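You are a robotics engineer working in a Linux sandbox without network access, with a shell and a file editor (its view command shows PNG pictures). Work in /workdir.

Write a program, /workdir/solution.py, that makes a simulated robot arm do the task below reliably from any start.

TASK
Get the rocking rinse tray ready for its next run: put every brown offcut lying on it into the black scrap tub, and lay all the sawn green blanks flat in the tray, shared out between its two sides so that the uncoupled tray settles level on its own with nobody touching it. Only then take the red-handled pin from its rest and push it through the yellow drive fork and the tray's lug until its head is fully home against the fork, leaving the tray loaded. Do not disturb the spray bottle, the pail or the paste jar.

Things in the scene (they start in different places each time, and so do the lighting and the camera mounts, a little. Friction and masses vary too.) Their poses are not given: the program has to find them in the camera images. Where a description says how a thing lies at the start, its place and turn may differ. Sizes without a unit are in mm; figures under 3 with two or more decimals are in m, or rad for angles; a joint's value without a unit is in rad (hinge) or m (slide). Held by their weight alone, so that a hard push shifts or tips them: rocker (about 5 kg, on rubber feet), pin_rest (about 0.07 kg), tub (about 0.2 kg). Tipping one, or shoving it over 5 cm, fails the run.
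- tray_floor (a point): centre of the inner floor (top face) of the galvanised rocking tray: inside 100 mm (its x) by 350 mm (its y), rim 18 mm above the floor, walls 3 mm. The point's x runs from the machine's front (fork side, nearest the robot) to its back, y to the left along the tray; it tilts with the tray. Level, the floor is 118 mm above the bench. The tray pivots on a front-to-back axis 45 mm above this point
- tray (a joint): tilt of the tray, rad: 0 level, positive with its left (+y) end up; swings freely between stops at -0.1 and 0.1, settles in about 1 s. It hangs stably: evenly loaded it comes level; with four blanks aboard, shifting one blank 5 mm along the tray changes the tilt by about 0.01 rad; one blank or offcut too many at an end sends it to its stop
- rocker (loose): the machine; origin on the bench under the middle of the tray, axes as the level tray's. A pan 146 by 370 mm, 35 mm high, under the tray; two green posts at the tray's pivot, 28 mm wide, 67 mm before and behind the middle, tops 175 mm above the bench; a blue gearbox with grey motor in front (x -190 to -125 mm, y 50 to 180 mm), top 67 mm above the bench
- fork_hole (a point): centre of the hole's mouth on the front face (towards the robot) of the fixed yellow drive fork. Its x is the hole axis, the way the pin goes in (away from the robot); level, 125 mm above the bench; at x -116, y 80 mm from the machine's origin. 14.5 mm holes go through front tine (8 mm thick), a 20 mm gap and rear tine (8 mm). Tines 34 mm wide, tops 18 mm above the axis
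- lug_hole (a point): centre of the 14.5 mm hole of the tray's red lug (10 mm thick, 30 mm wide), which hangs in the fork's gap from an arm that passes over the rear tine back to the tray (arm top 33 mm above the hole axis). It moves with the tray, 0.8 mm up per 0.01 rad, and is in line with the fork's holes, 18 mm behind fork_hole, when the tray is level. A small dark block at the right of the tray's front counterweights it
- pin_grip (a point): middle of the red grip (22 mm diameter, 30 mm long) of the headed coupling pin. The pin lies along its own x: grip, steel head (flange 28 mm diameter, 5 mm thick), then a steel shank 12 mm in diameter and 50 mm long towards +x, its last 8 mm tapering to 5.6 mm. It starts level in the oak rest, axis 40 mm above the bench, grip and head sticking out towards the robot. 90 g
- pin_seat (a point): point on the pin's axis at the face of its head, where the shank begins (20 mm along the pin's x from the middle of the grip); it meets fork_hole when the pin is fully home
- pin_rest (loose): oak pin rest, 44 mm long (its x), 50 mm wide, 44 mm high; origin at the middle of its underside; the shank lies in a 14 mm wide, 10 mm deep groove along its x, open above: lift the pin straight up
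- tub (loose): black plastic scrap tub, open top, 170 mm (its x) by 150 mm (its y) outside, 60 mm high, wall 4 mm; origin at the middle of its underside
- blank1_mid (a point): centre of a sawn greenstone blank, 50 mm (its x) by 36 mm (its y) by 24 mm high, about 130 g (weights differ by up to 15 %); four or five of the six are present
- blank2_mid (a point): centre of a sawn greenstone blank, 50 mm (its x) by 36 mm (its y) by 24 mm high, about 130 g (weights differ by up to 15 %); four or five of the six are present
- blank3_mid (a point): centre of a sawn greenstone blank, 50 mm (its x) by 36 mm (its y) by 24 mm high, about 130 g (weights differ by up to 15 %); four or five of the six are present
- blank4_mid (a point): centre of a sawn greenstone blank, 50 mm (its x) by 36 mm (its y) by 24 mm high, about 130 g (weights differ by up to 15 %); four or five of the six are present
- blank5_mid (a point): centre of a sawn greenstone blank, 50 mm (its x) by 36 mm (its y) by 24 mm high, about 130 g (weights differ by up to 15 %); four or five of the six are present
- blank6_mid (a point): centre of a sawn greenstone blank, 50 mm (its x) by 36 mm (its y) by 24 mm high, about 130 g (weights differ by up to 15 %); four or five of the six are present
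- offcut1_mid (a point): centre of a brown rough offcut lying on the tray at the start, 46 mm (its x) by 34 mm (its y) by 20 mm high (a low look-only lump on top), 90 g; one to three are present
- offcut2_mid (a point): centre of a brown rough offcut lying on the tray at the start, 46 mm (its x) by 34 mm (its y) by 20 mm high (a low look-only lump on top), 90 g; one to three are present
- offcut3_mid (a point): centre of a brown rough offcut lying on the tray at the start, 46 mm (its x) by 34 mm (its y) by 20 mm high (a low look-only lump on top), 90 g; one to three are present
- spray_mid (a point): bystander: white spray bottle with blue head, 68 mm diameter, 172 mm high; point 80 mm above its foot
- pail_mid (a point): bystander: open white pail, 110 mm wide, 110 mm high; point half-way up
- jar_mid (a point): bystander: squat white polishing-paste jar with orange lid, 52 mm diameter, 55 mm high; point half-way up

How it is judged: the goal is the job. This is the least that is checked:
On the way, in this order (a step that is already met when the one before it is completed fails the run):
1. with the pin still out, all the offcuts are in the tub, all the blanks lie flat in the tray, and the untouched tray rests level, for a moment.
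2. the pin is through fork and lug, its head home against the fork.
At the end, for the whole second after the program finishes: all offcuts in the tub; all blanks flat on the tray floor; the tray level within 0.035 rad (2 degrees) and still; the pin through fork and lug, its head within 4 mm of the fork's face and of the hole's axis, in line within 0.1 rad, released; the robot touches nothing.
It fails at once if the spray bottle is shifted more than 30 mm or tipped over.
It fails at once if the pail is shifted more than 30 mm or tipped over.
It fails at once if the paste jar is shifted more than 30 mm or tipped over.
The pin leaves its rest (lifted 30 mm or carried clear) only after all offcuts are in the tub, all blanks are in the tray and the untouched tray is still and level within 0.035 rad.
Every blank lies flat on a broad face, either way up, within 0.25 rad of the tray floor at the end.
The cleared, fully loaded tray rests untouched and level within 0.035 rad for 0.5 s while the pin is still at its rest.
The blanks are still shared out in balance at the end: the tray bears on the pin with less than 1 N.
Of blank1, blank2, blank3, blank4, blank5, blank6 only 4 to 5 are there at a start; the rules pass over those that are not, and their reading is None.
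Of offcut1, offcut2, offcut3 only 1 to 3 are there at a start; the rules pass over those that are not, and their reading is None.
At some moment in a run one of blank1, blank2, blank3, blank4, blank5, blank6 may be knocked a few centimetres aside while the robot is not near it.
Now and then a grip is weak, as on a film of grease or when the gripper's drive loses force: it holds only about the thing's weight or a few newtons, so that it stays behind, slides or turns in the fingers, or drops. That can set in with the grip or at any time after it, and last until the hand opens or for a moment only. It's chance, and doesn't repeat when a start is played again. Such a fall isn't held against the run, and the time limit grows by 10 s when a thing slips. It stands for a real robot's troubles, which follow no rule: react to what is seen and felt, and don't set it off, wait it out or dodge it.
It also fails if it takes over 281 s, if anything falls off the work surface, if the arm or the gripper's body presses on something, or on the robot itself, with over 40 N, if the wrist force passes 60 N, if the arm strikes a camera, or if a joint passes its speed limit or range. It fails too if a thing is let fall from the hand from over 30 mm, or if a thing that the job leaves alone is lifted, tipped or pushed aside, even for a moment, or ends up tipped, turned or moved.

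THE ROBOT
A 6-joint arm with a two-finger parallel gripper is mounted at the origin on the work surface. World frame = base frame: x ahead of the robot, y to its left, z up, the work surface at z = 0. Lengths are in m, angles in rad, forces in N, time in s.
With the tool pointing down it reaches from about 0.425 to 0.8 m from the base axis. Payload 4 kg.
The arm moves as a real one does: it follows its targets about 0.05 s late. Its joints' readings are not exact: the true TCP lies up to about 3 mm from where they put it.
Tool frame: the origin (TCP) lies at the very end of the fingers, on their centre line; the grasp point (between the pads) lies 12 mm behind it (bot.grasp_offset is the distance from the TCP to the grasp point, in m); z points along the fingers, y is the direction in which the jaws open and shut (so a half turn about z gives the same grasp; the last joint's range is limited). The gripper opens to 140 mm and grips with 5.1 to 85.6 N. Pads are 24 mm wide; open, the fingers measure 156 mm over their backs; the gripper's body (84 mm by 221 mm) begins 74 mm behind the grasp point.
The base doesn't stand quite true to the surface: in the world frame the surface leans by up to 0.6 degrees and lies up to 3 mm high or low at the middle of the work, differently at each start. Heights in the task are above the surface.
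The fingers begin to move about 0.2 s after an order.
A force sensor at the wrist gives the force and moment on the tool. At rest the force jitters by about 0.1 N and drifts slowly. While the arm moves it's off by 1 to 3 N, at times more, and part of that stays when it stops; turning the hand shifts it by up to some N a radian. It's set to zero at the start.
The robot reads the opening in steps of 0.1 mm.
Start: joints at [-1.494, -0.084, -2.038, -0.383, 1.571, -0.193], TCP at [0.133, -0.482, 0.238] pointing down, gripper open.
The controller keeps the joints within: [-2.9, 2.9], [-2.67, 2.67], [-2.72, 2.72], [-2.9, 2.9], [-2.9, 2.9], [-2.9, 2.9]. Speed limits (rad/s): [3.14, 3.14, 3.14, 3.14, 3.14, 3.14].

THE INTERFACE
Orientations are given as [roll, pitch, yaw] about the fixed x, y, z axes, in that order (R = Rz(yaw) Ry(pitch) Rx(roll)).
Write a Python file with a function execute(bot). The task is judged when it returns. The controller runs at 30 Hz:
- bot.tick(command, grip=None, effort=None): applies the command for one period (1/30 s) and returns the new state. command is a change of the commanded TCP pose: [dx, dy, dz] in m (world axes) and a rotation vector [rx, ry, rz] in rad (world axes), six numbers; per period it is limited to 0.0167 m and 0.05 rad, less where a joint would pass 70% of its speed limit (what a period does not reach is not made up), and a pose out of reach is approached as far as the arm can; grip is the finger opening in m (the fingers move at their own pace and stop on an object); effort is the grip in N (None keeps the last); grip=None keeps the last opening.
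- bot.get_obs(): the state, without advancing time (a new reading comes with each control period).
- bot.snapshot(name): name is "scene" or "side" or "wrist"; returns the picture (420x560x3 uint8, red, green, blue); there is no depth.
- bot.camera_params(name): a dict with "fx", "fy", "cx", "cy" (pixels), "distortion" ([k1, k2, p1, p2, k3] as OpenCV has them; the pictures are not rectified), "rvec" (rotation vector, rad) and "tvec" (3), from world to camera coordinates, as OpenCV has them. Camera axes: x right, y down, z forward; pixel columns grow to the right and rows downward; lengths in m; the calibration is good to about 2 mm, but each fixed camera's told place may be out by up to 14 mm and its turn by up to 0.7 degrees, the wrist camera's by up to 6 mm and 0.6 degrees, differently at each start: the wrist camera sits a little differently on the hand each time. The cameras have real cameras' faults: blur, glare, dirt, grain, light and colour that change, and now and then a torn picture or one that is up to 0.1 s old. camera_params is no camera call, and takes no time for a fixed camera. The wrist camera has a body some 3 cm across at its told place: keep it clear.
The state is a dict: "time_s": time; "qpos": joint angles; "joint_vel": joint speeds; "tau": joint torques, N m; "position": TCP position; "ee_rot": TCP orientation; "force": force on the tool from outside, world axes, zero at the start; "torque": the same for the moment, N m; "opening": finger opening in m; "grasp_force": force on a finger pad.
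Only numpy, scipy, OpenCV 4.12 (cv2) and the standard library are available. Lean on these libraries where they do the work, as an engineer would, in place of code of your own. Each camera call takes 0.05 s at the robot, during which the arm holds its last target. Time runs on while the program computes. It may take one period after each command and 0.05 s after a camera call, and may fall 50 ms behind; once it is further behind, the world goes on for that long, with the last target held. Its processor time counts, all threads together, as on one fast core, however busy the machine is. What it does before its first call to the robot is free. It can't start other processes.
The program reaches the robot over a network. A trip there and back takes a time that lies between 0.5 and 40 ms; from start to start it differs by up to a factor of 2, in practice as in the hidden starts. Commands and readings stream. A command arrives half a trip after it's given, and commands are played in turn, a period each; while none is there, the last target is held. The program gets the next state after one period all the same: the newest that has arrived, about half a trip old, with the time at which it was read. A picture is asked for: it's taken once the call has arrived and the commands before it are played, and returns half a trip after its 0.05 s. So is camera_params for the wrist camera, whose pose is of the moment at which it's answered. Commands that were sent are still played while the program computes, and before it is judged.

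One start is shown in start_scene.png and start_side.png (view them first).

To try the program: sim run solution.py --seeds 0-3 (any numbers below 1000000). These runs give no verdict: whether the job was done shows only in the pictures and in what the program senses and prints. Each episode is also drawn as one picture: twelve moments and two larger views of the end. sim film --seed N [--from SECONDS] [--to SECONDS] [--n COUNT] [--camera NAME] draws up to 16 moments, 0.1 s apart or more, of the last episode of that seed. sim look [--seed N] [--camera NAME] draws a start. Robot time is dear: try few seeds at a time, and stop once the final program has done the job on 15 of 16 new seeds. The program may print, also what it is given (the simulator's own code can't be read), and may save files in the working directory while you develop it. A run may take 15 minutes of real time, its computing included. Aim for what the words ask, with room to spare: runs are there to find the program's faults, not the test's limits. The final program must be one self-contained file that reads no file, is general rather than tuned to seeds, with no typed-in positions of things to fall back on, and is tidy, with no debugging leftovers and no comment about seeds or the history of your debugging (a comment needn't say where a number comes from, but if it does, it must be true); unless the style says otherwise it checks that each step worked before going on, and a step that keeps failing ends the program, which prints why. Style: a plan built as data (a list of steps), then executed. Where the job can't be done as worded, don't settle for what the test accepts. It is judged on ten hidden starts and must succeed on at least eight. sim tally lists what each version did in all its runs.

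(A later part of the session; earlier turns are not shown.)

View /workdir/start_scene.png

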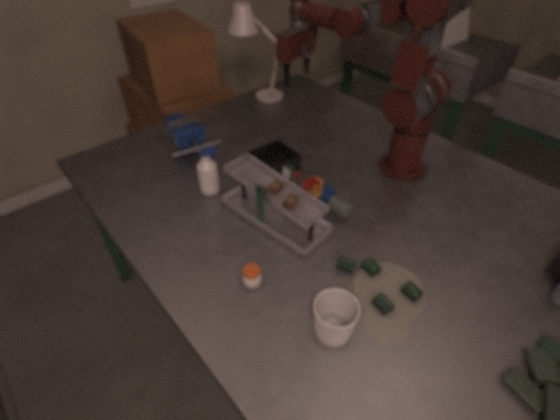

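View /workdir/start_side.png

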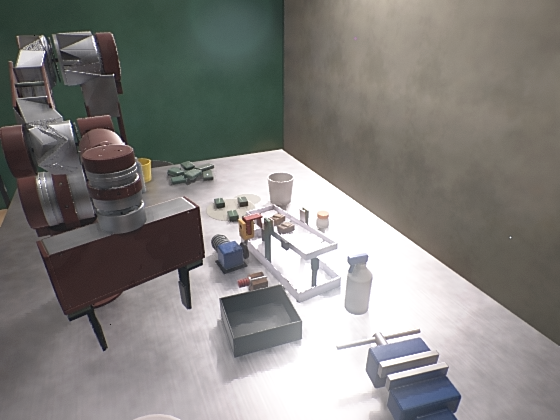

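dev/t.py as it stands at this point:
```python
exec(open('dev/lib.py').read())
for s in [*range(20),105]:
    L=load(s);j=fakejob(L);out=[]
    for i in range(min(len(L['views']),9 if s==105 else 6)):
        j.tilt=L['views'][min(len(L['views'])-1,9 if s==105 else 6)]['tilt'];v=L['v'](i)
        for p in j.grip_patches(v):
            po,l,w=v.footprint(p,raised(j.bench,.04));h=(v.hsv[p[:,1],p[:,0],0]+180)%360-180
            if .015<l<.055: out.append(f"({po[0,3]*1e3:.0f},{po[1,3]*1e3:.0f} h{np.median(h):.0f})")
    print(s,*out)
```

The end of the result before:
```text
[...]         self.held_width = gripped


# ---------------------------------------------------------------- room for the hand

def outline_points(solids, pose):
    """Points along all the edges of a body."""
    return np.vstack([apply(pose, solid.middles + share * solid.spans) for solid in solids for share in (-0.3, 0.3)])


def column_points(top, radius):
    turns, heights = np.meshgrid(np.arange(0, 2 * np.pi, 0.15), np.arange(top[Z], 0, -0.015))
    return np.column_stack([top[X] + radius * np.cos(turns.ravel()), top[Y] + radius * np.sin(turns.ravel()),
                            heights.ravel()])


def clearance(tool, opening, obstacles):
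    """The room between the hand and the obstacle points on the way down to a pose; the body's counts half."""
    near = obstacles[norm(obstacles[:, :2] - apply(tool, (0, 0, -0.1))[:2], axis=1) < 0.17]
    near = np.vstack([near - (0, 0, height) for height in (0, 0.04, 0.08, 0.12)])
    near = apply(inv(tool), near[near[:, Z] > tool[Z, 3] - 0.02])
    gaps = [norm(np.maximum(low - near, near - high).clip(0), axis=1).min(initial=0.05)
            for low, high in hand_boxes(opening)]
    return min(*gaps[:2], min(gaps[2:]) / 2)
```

```bash
cd /workdir && head -24 data/r117.txt; cat > dev/t.py <<'E'
exec(open('dev/lib.py').read())
L=load(117)
ims=[draw(L['v'](i),machine_bodies(L['machine'],t)) for i,t in ((10,0),(34,-.004),(43,-.034))]
L=load(115);v=L['v'](16)
im=draw(v,[]);im[420:,:560]=cv2.cvtColor((v.tint('brown')*700).clip(0,255).astype('uint8'),8);im[420:,560:]=cv2.cvtColor((L['v'](7).tint('brown')*700).clip(0,255).astype('uint8'),8)
ims.append(im)
cv2.imwrite('dev/a.png',np.vstack([np.hstack(ims[:2]),np.hstack(ims[2:])]))
E
python3 dev/t.py; grep -v measure_tilt data/r111.txt | tail -32
```

View /workdir/dev/a.png

```text
   6.6 v2 find_machine (array([ 0.6505, -0.1183, -0.002 ,  0.    ,  0.    , -0.0448]), -0.1002, 0.68)
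  13.7 v5 fit_mount (array([ 0.6481, -0.1162,  0.0016,  0.0052,  0.001 , -0.0403]), -0.1036, 0.58)
  13.7 v5 find_tub (array([ 0.5309, -0.4514, -0.0001,  0.    ,  0.    ,  0.0873]), 0.69)
  13.7 v5 find_tub (array([ 0.5319, -0.4502, -0.0001,  0.    ,  0.    ,  0.0873]), 0.63)
  13.7 v5 fit_pin_rest (array([ 0.4338, -0.2304,  0.0013,  0.    ,  0.    , -0.4247]), np.float64(0.5384615384615384))
  13.7 v5 fit_pin_rest (array([ 0.433 , -0.2318,  0.0012,  0.    ,  0.    , -0.4186]), np.float64(0.8076923076923077))
  13.7 v5 find_blocks 652,-33 y88 h20 s0.86
  13.7 v5 find_blocks 652,-33 y88 h20 s0.77
  15.6 v6 measure_tilt [-0.1038  0.697 ]
  15.9 v7 measure_tilt [-0.1038  0.7014]
  15.9 v7 find_blocks 651,-37 y84 h20 s0.86
  27.3 v8 find_blocks 497,-488 y-360 h20 s0.95
  29.3 v9 measure_tilt [-0.0023  0.6841]
  29.6 v10 measure_tilt [-0.0027  0.6852]
  29.6 v10 find_blocks 
  33.3 v12 find_blocks 546,430 y542 h24 s0.83 | 384,376 y482 h24 s0.70 | 652,227 y344 h24 s0.81 | 515,325 y436 h24 s0.87
  33.3 v12 find_blocks 546,429 y541 h24 s0.84 | 513,324 y435 h24 s0.86 | 652,227 y344 h24 s0.81 | 385,376 y481 h24 s0.90
  33.3 v12 find_pail (array([0.6654, 0.3244, 0.1127]), 1.24)
  33.3 v12 find_pail (array([0.6648, 0.3235, 0.1127]), 0.84)
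  35.2 v13 find_blocks 385,377 y482 h24 s0.91 | 513,326 y436 h24 s0.86
  47.5 v14 measure_tilt [-0.1015  0.6832]
  47.7 v15 measure_tilt [-0.1018  0.6704]
  47.7 v15 find_blocks 652,-2 y119 h24 s0.78
  50.1 v16 find_blocks 545,429 y554 h24 s0.90 | 513,325 y449 h24 s0.76
  27.1 v8 find_blocks 477,-348 y-311 h20 s0.81
  29.2 v10 find_blocks 683,-116 y-83 h20 s0.90
  42.8 v11 find_blocks 551,-342 y-312 h20 s0.88 | 477,-348 y-315 h20 s0.81
  44.8 v13 find_blocks 
  48.1 v15 find_blocks 573,272 y314 h24 s0.81 | 434,439 y486 h24 s0.76 | 650,206 y244 h24 s0.74 | 555,186 y229 h24 s0.88
  48.1 v15 find_blocks 570,269 y310 h24 s0.81 | 435,437 y484 h24 s0.85 | 396,231 y280 h24 s0.80 | 651,206 y244 h24 s0.79 | 554,183 y226 h24 s0.82
  48.1 v15 find_pail (array([0.7054, 0.305 , 0.1126]), 1.34)
  48.1 v15 find_pail (array([0.7048, 0.3031, 0.1126]), 0.7)
  50.1 v16 find_blocks 572,272 y313 h24 s0.83 | 434,438 y485 h24 s0.87 | 545,190 y233 h24 s0.70
  61.5 v18 find_blocks 674,83 y124 h24 s0.82
  63.5 v19 find_blocks 396,230 y293 h24 s0.86 | 555,183 y239 h24 s0.81
  75.7 v21 find_blocks 673,83 y124 h24 s0.87 | 677,33 y73 h24 s0.89
  77.7 v22 find_blocks 573,272 y327 h24 s0.89 | 649,206 y258 h24 s0.93 | 554,185 y241 h24 s0.88
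  89.6 v24 find_blocks 678,-21 y19 h24 s0.91 | 674,83 y124 h24 s0.86 | 677,32 y73 h24 s0.94
  91.4 v25 find_blocks 650,206 y259 h24 s0.84 | 555,185 y241 h24 s0.88
 101.3 v27 find_blocks 678,-21 y19 h24 s0.91 | 674,83 y124 h24 s0.85 | 678,32 y73 h24 s0.94
 103.2 v28 find_blocks 636,210 y263 h24 s0.87 | 555,185 y241 h24 s0.80
 113.0 v30 find_blocks 678,-21 y19 h24 s0.94 | 674,83 y124 h24 s0.88 | 677,32 y73 h24 s0.94
 114.8 v31 find_blocks 648,200 y252 h24 s0.87 | 555,185 y241 h24 s0.88
 124.6 v33 find_blocks 678,-21 y19 h24 s0.91 | 673,83 y124 h24 s0.88 | 677,32 y73 h24 s0.94
 126.5 v34 find_blocks 637,210 y263 h24 s0.87 | 555,185 y241 h24 s0.87
 136.2 v36 find_blocks 678,-21 y19 h24 s0.94 | 674,83 y123 h24 s0.90 | 677,32 y73 h24 s0.94
 138.1 v37 find_blocks 649,200 y252 h24 s0.88 | 555,185 y241 h24 s0.84
 147.9 v39 find_blocks 678,-21 y19 h24 s0.91 | 674,83 y124 h24 s0.86 | 677,32 y73 h24 s0.94
 149.8 v40 find_blocks 638,210 y263 h24 s0.87 | 555,185 y241 h24 s0.84
 159.5 v42 find_blocks 678,-21 y19 h24 s0.94 | 674,83 y124 h24 s0.87 | 677,32 y73 h24 s0.94
 161.3 v43 find_blocks 650,200 y252 h24 s0.89 | 555,185 y241 h24 s0.89
 171.3 v45 find_blocks 678,-21 y19 h24 s0.91 | 673,83 y124 h24 s0.86 | 678,32 y73 h24 s0.94
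 173.1 v46 find_blocks 639,210 y262 h24 s0.87 | 555,185 y241 h24 s0.86
 183.0 v48 find_blocks 678,-21 y19 h24 s0.94 | 674,83 y124 h24 s0.87 | 677,32 y73 h24 s0.94
 184.8 v49 find_blocks 651,200 y252 h24 s0.89 | 555,185 y241 h24 s0.89
 194.6 v51 find_blocks 678,-21 y19 h24 s0.93 | 674,83 y124 h24 s0.87 | 678,32 y73 h24 s0.94
```

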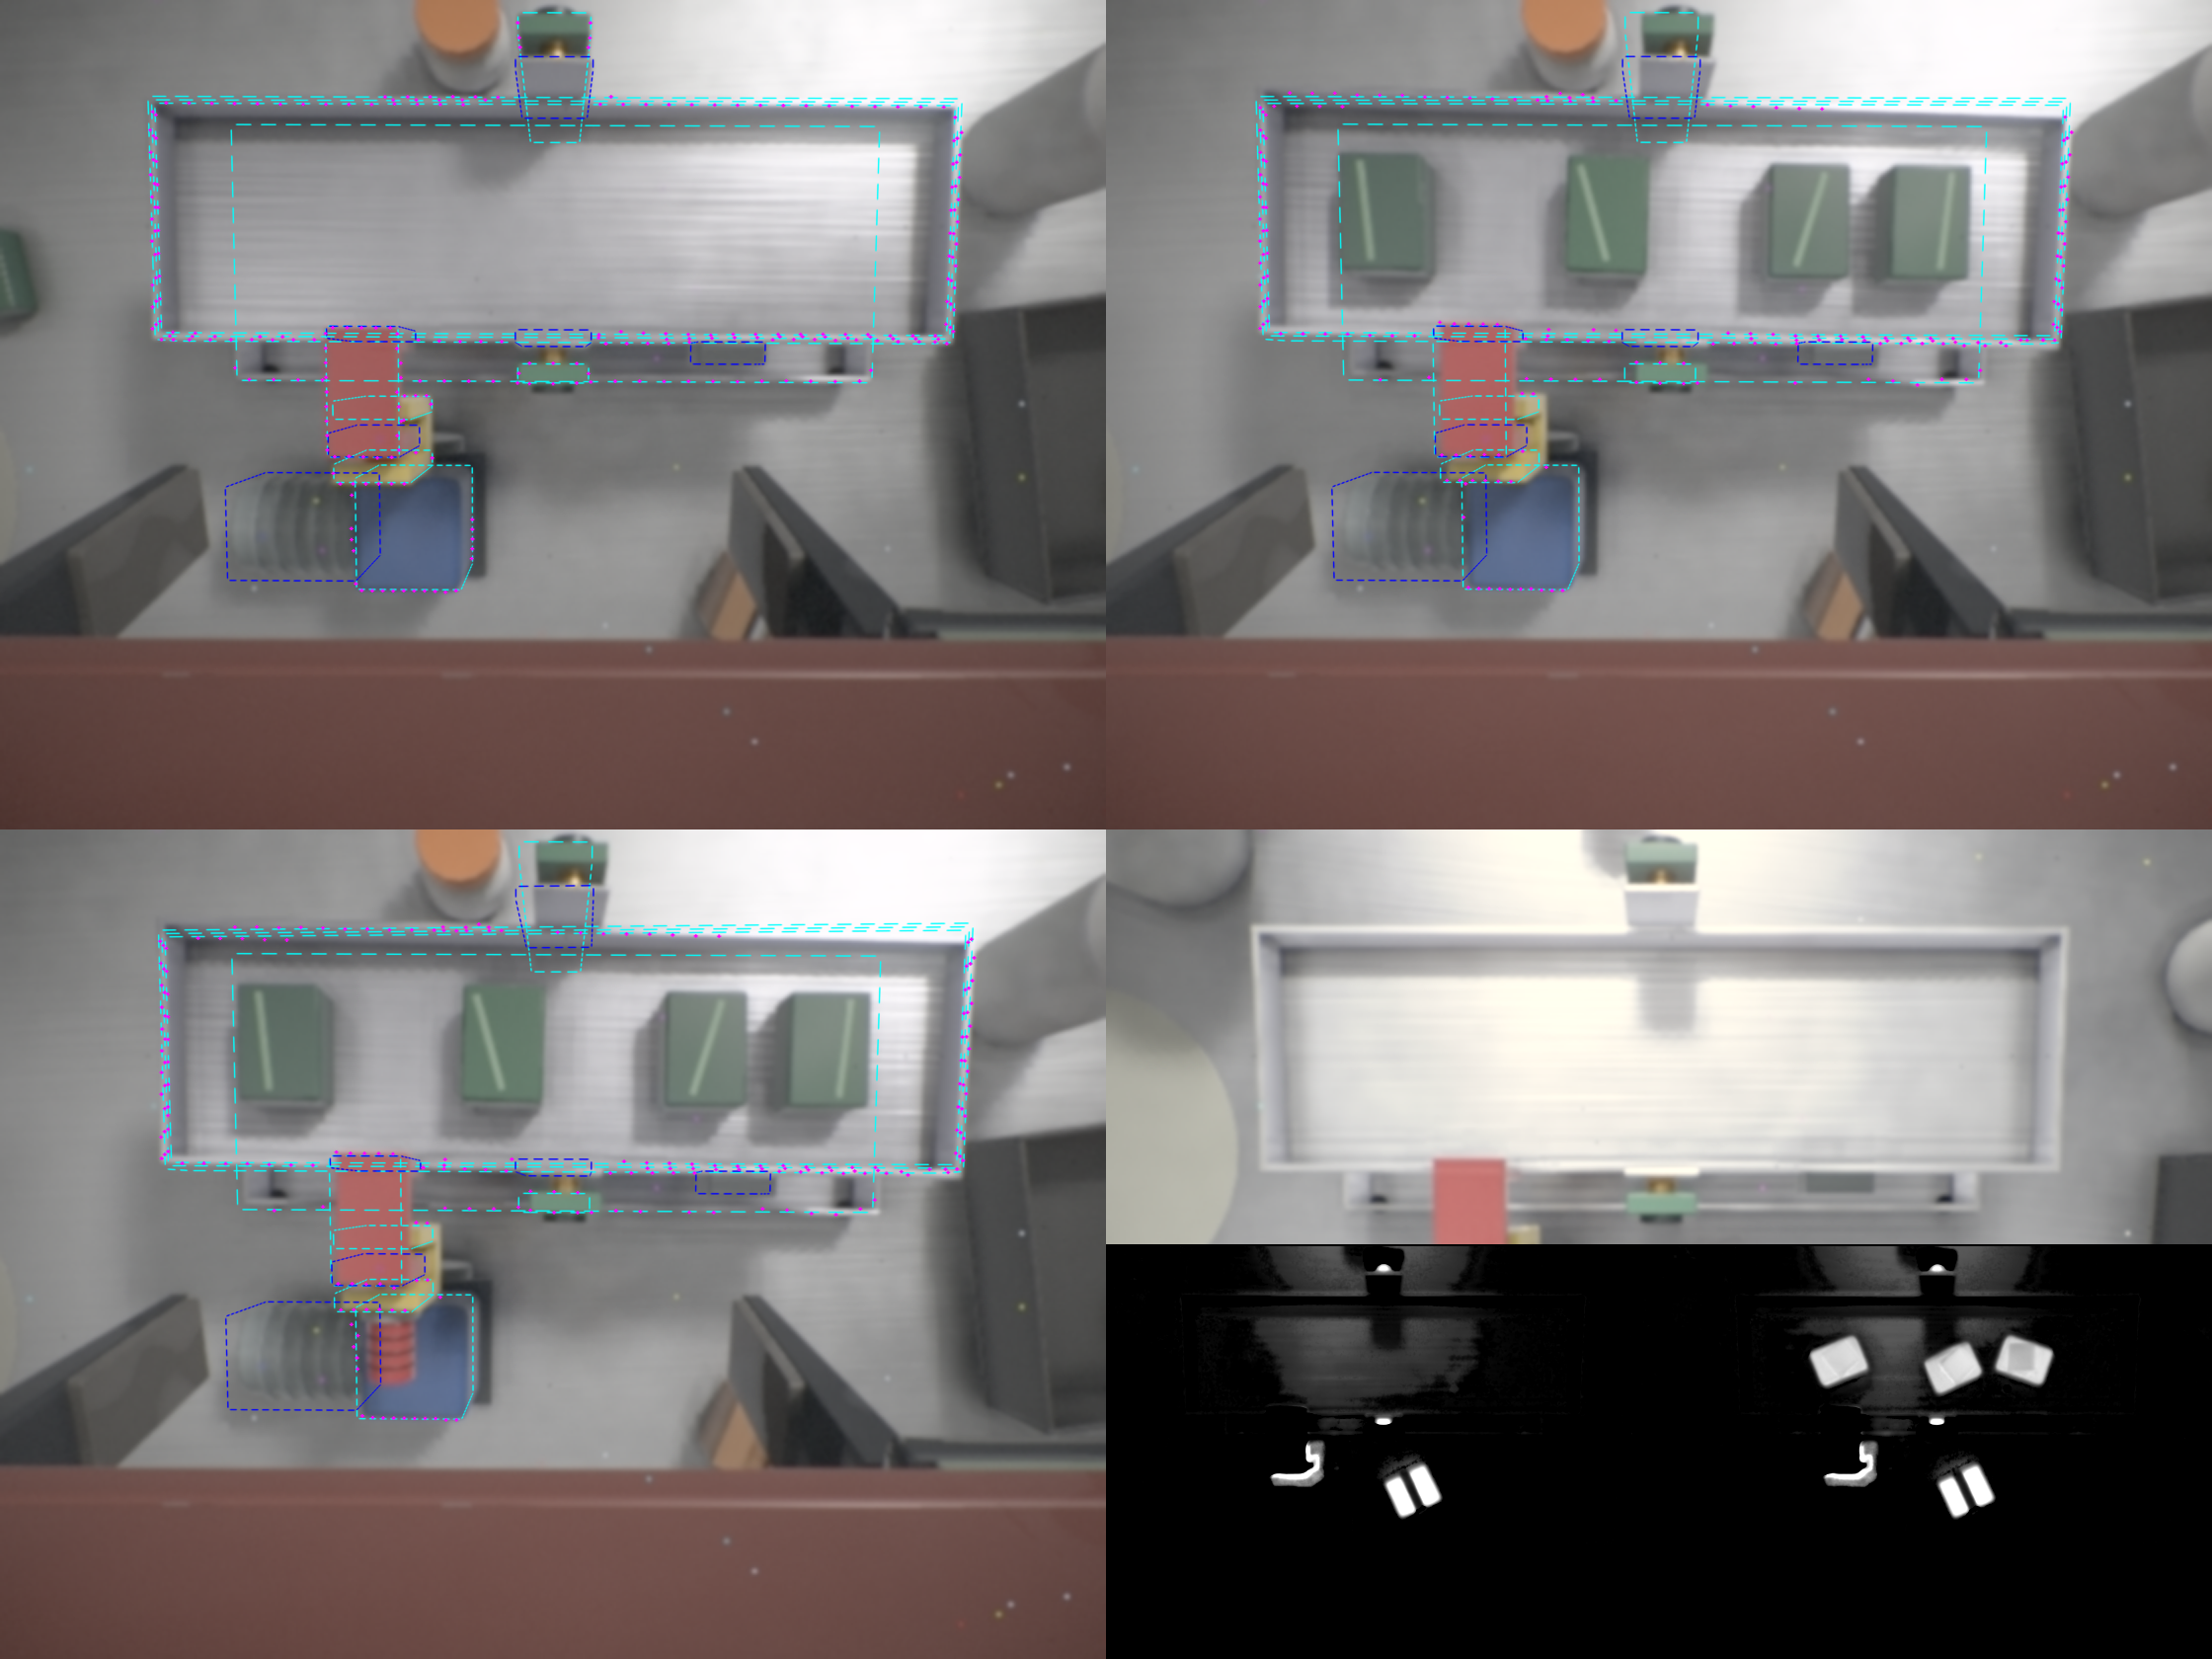

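```bash
cd /workdir && sed -n 24,30p data/r117.txt; cat > dev/t.py <<'E'
exec(open('dev/lib.py').read())
L=load(117)
T=L['T'];print(T[norm(T[:,7:10],axis=1)>8][:,0].round(1))
ticks(L,47.5,71,10)
E
python3 dev/t.py; cp $(sim film --seed 117 --from 48 --to 70 --n 16 --camera scene | sed 's/picture: //') dev/b.png
```

View /workdir/dev/b.png

```text
  50.1 v16 find_blocks 545,429 y554 h24 s0.90 | 513,325 y449 h24 s0.76
  61.0 v17 measure_tilt [-0.0996  0.6798]
  61.3 v18 measure_tilt [-0.1001  0.6944]
  61.3 v18 find_blocks 651,-54 y66 h24 s0.93 | 658,32 y154 h24 s0.77
  70.4 v19 measure_tilt [-0.0547  0.3188]
  70.7 v20 measure_tilt [-0.072   0.3733]
  71.0 v21 measure_tilt [-0.0715  0.3651]
[ 65.1  65.1  65.2  65.2  65.2  65.3  65.3  65.3  65.4  65.4  65.4  65.5  65.5  65.5  65.6  65.6  65.6  65.7  65.7  65.7  83.  135.1 135.1 135.1 135.2 135.2
 135.2 135.3 135.3 135.3 135.4 135.4 135.4 135.5 145.8 145.8 145.8 145.9 145.9 145.9 146.  146.  146.  146.1 146.1 146.1 146.2 146.2]
47.70 [547.1 -90.4 274.7] [0.1 0.  0. ] [0.1 2.  0.3] 140.0 0.0
48.14 [544.3 -59.8 269.9] [  1.4 -13.5   1.7] [-0.6  0.4  1.7] 140.0 0.0
48.48 [532.   75.2 248.9] [  2.3 -23.6   4.9] [ 2.1 -0.5  0.3] 140.0 0.0
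48.81 [518.3 225.6 225.5] [  1.4 -23.2   3.7] [-0.   0.4 -0.2] 140.0 0.0
49.14 [505.1 369.8 203. ] [  0.4 -19.    1.6] [-1.8  1.9 -0.2] 140.0 0.0
49.48 [500.5 421.  195. ] [-2.3  0.7 -3. ] [-0.6  3.5 -0.4] 140.0 0.0
49.81 [500.5 421.2 195. ] [-0.1 -0.3 -0.4] [-0.9  2.3  0.1] 140.0 0.0
50.41 [500.5 421.2 195. ] [ 0.2 -0.2  0.1] [-0.9  2.5 -0.1] 140.0 0.0
50.74 [506.8 422.3 195. ] [-2.  -0.2  2.2] [-1.1  2.1 -0.5] 84.6 0.0
51.08 [538.7 428.1 194.8] [-3.8 -1.2  1.7] [-0.6  2.3 -1. ] 56.1 0.0
51.41 [547.3 429.6 145.8] [ 2.9  0.8 22.5] [-0.6  2.4  2.5] 56.0 0.0
51.74 [547.3 429.6  46. ] [-1.  -1.8  5.4] [ 0.5  1.9 -2.1] 56.0 0.0
52.08 [547.3 429.6  36.3] [1.2 0.2 1.4] [-0.6  1.9  0.1] 56.0 0.0
52.41 [547.3 429.6  36.3] [0.5 0.3 1. ] [-0.3  2.2  0.6] 56.0 0.0
52.74 [547.3 429.6  36.3] [0.3 0.1 0.7] [0.2 2.1 0.7] 56.0 0.0
53.08 [547.3 429.6  30.8] [-0.5 -0.3  1.1] [-0.5  2.7  0.7] 56.0 0.0
53.41 [547.3 429.6  20.8] [-0.1 -0.1  1.4] [0.2 2.  0.6] 56.0 0.0
53.74 [547.3 429.6  10.9] [ 0.  -0.   1.4] [0.3 1.8 0.3] 56.0 0.0
54.08 [547.3 429.6   9.3] [ 0.1 -0.  -0.1] [-0.   2.4  0.3] 56.0 0.0
54.41 [547.3 429.6   9.3] [ 0.  -0.  -0.2] [-0.1  2.3  0.2] 35.9 20.0
54.74 [547.3 429.6  48.6] [ -1.6  -1.1 -18. ] [-0.1  3.2 -4.9] 35.9 20.0
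55.08 [547.4 429.6 175.7] [  0.1   0.2 -15.6] [0.6 1.9 1.5] 35.9 20.0
55.41 [555.9 390.3 215. ] [-4.3 17.   2. ] [-3.3  4.4 -1.5] 35.9 20.0
55.74 [585.8 253.4 215. ] [-6.1 23.1 -0.3] [-1.4  3.5 -1.5] 35.9 20.0
56.08 [617.8 106.5 215. ] [-6.1 23.   0.1] [-0.   2.9 -1.9] 35.9 20.0
56.41 [646.5 -25.2 214.8] [-4.7 14.1  0.7] [ 0.2  1.2 -1.7] 35.9 20.0
56.74 [653.  -55.  175.3] [ 0.6 -0.7 13.8] [ 1.2  2.6 -0.5] 35.9 20.0
57.08 [653.  -55.  142.5] [-1.2 -0.1 -1.5] [ 0.6  2.3 -1.7] 35.9 20.0
57.41 [653.  -55.  142.4] [ 0.  -0.   0.3] [ 0.1  1.9 -1. ] 35.9 20.0
57.74 [653.  -55.  137.2] [ 0.9 -0.2  3.2] [ 0.2  2.  -0.3] 35.9 20.0
58.08 [653.  -55.  127.7] [0.2 0.  1.7] [-0.3  1.8 -0.8] 35.9 20.0
58.41 [653.  -55.  122.4] [-0.2  0.1 -0.5] [ 0.   1.6 -1.7] 35.9 20.0
58.74 [653.  -55.1 121.4] [0.2 0.1 1. ] [ 0.3  2.1 -0.3] 35.9 20.0
59.08 [653.  -55.2 120.9] [0.1 0.2 0.2] [ 0.3  1.8 -0.7] 35.9 20.0
59.41 [653.  -55.2 122.6] [ 0.4  0.  -1. ] [0.6 1.6 0.9] 43.9 0.0
59.74 [652.4 -55.4 175.2] [  0.1   0.2 -11.5] [0.8 2.9 0.5] 43.9 0.0
60.08 [604.6 -71.3 231.4] [ 14.    5.4 -11.2] [0.4 1.4 0.2] 50.1 0.0
60.41 [548.5 -89.9 273.6] [ 3.  -0.2  3.5] [-0.1  1.6  0.6] 121.5 0.0
60.74 [547.1 -90.4 274.7] [-0.2 -0.1 -0.4] [0.2 1.8 0.2] 140.0 0.0
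61.63 [547.1 -90.4 274.7] [ 0.1 -0.  -0. ] [-0.   1.9  0.6] 140.0 0.0
61.97 [560.8 -75.3 264.8] [-6.2 -7.7  5.4] [-2.2  1.5  3. ] 84.6 0.0
62.30 [633.2   4.4 212.7] [-11.4 -11.6   6.2] [1.3 1.3 0.7] 56.1 0.0
62.63 [657.8  31.5 165.7] [0.4 2.1 6.8] [1.9 3.1 0.1] 56.0 0.0
62.97 [657.8  31.6 136.4] [-1.1  1.3 -3.3] [ 0.   1.1 -0.9] 56.0 0.0
63.30 [657.8  31.6 136.4] [0.5 0.1 0.4] [0.5 2.2 0.2] 56.0 0.0
63.63 [657.8  31.6 136.3] [ 0.1 -0.   0.2] [ 0.2  1.9 -0.1] 56.0 0.0
63.97 [657.8  31.6 129.1] [ 0.  -0.1  1.9] [ 0.5  1.5 -0.6] 56.0 0.0
64.30 [657.8  31.6 119.5] [ 0.1 -0.1  1.6] [0.2 2.  0.2] 56.0 0.0
64.63 [657.8  31.6 110.2] [ 0.  -0.   1.2] [ 0.3  2.4 -0.1] 56.0 0.0
64.97 [657.8  31.6 109.4] [-0.1 -0.  -0.4] [ 0.2  1.9 -0.2] 56.0 0.0
65.30 [657.8  31.6 109.6] [ 0.   5.5 -0.7] [ 2.3  9.7 -2.2] 38.9 20.0
65.63 [657.8  31.6 157.4] [ -5.2   9.9 -24.1] [-0.2 16.2 -9.5] 39.7 19.7
65.97 [656.1  19.9 214.3] [1.8 5.8 0.7] [-0.4  4.1 -0.8] 38.1 19.2
66.30 [652.9  -1.2 189.7] [ 1.3 -0.8 12.6] [0.4 0.6 0.6] 38.1 19.2
66.63 [652.9  -1.4 137.1] [-2.5 -0.7 -1.1] [ 1.1  2.1 -3.3] 38.1 19.2
66.97 [652.9  -1.4 135.6] [ 0.2 -0.5  0.2] [ 0.2  1.8 -1.2] 38.1 19.2
67.30 [652.9  -1.4 135.5] [ 0.1 -0.1  0.2] [ 0.3  1.7 -1.7] 38.1 19.2
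67.63 [652.9  -1.4 128.1] [ 0.2 -0.   2.3] [-0.4  0.2 -2.2] 38.1 19.2
67.97 [652.9  -1.4 118.1] [ 0.1 -0.   1.6] [-0.4  2.1 -1.4] 38.1 19.2
68.30 [654.   -1.4 117.8] [ 0.1  0.1 -0.4] [0.4 2.1 1.7] 38.1 19.2
68.63 [654.   -1.4 118.4] [-0.4 -0.  -1.1] [ 0.3  1.8 -0.3] 46.0 0.0
68.97 [654.   -1.4 163.6] [ -0.8   0.  -12.7] [ 1.5  2.7 -2.9] 46.0 0.0
69.30 [628.  -23.  214.3] [10.8 10.  -5.9] [ 2.1  3.5 -0.2] 46.0 0.0
69.63 [557.1 -82.  267.2] [ 7.7  5.8 -1.2] [-1.7  1.3  0.1] 108.9 0.0
69.97 [547.1 -90.4 274.7] [0.1 0.2 1.7] [-0.2  2.   0.2] 140.0 0.0
70.70 [547.1 -90.4 274.7] [0.1 0.2 0.1] [0.3 1.8 0.5] 140.0 0.0
```

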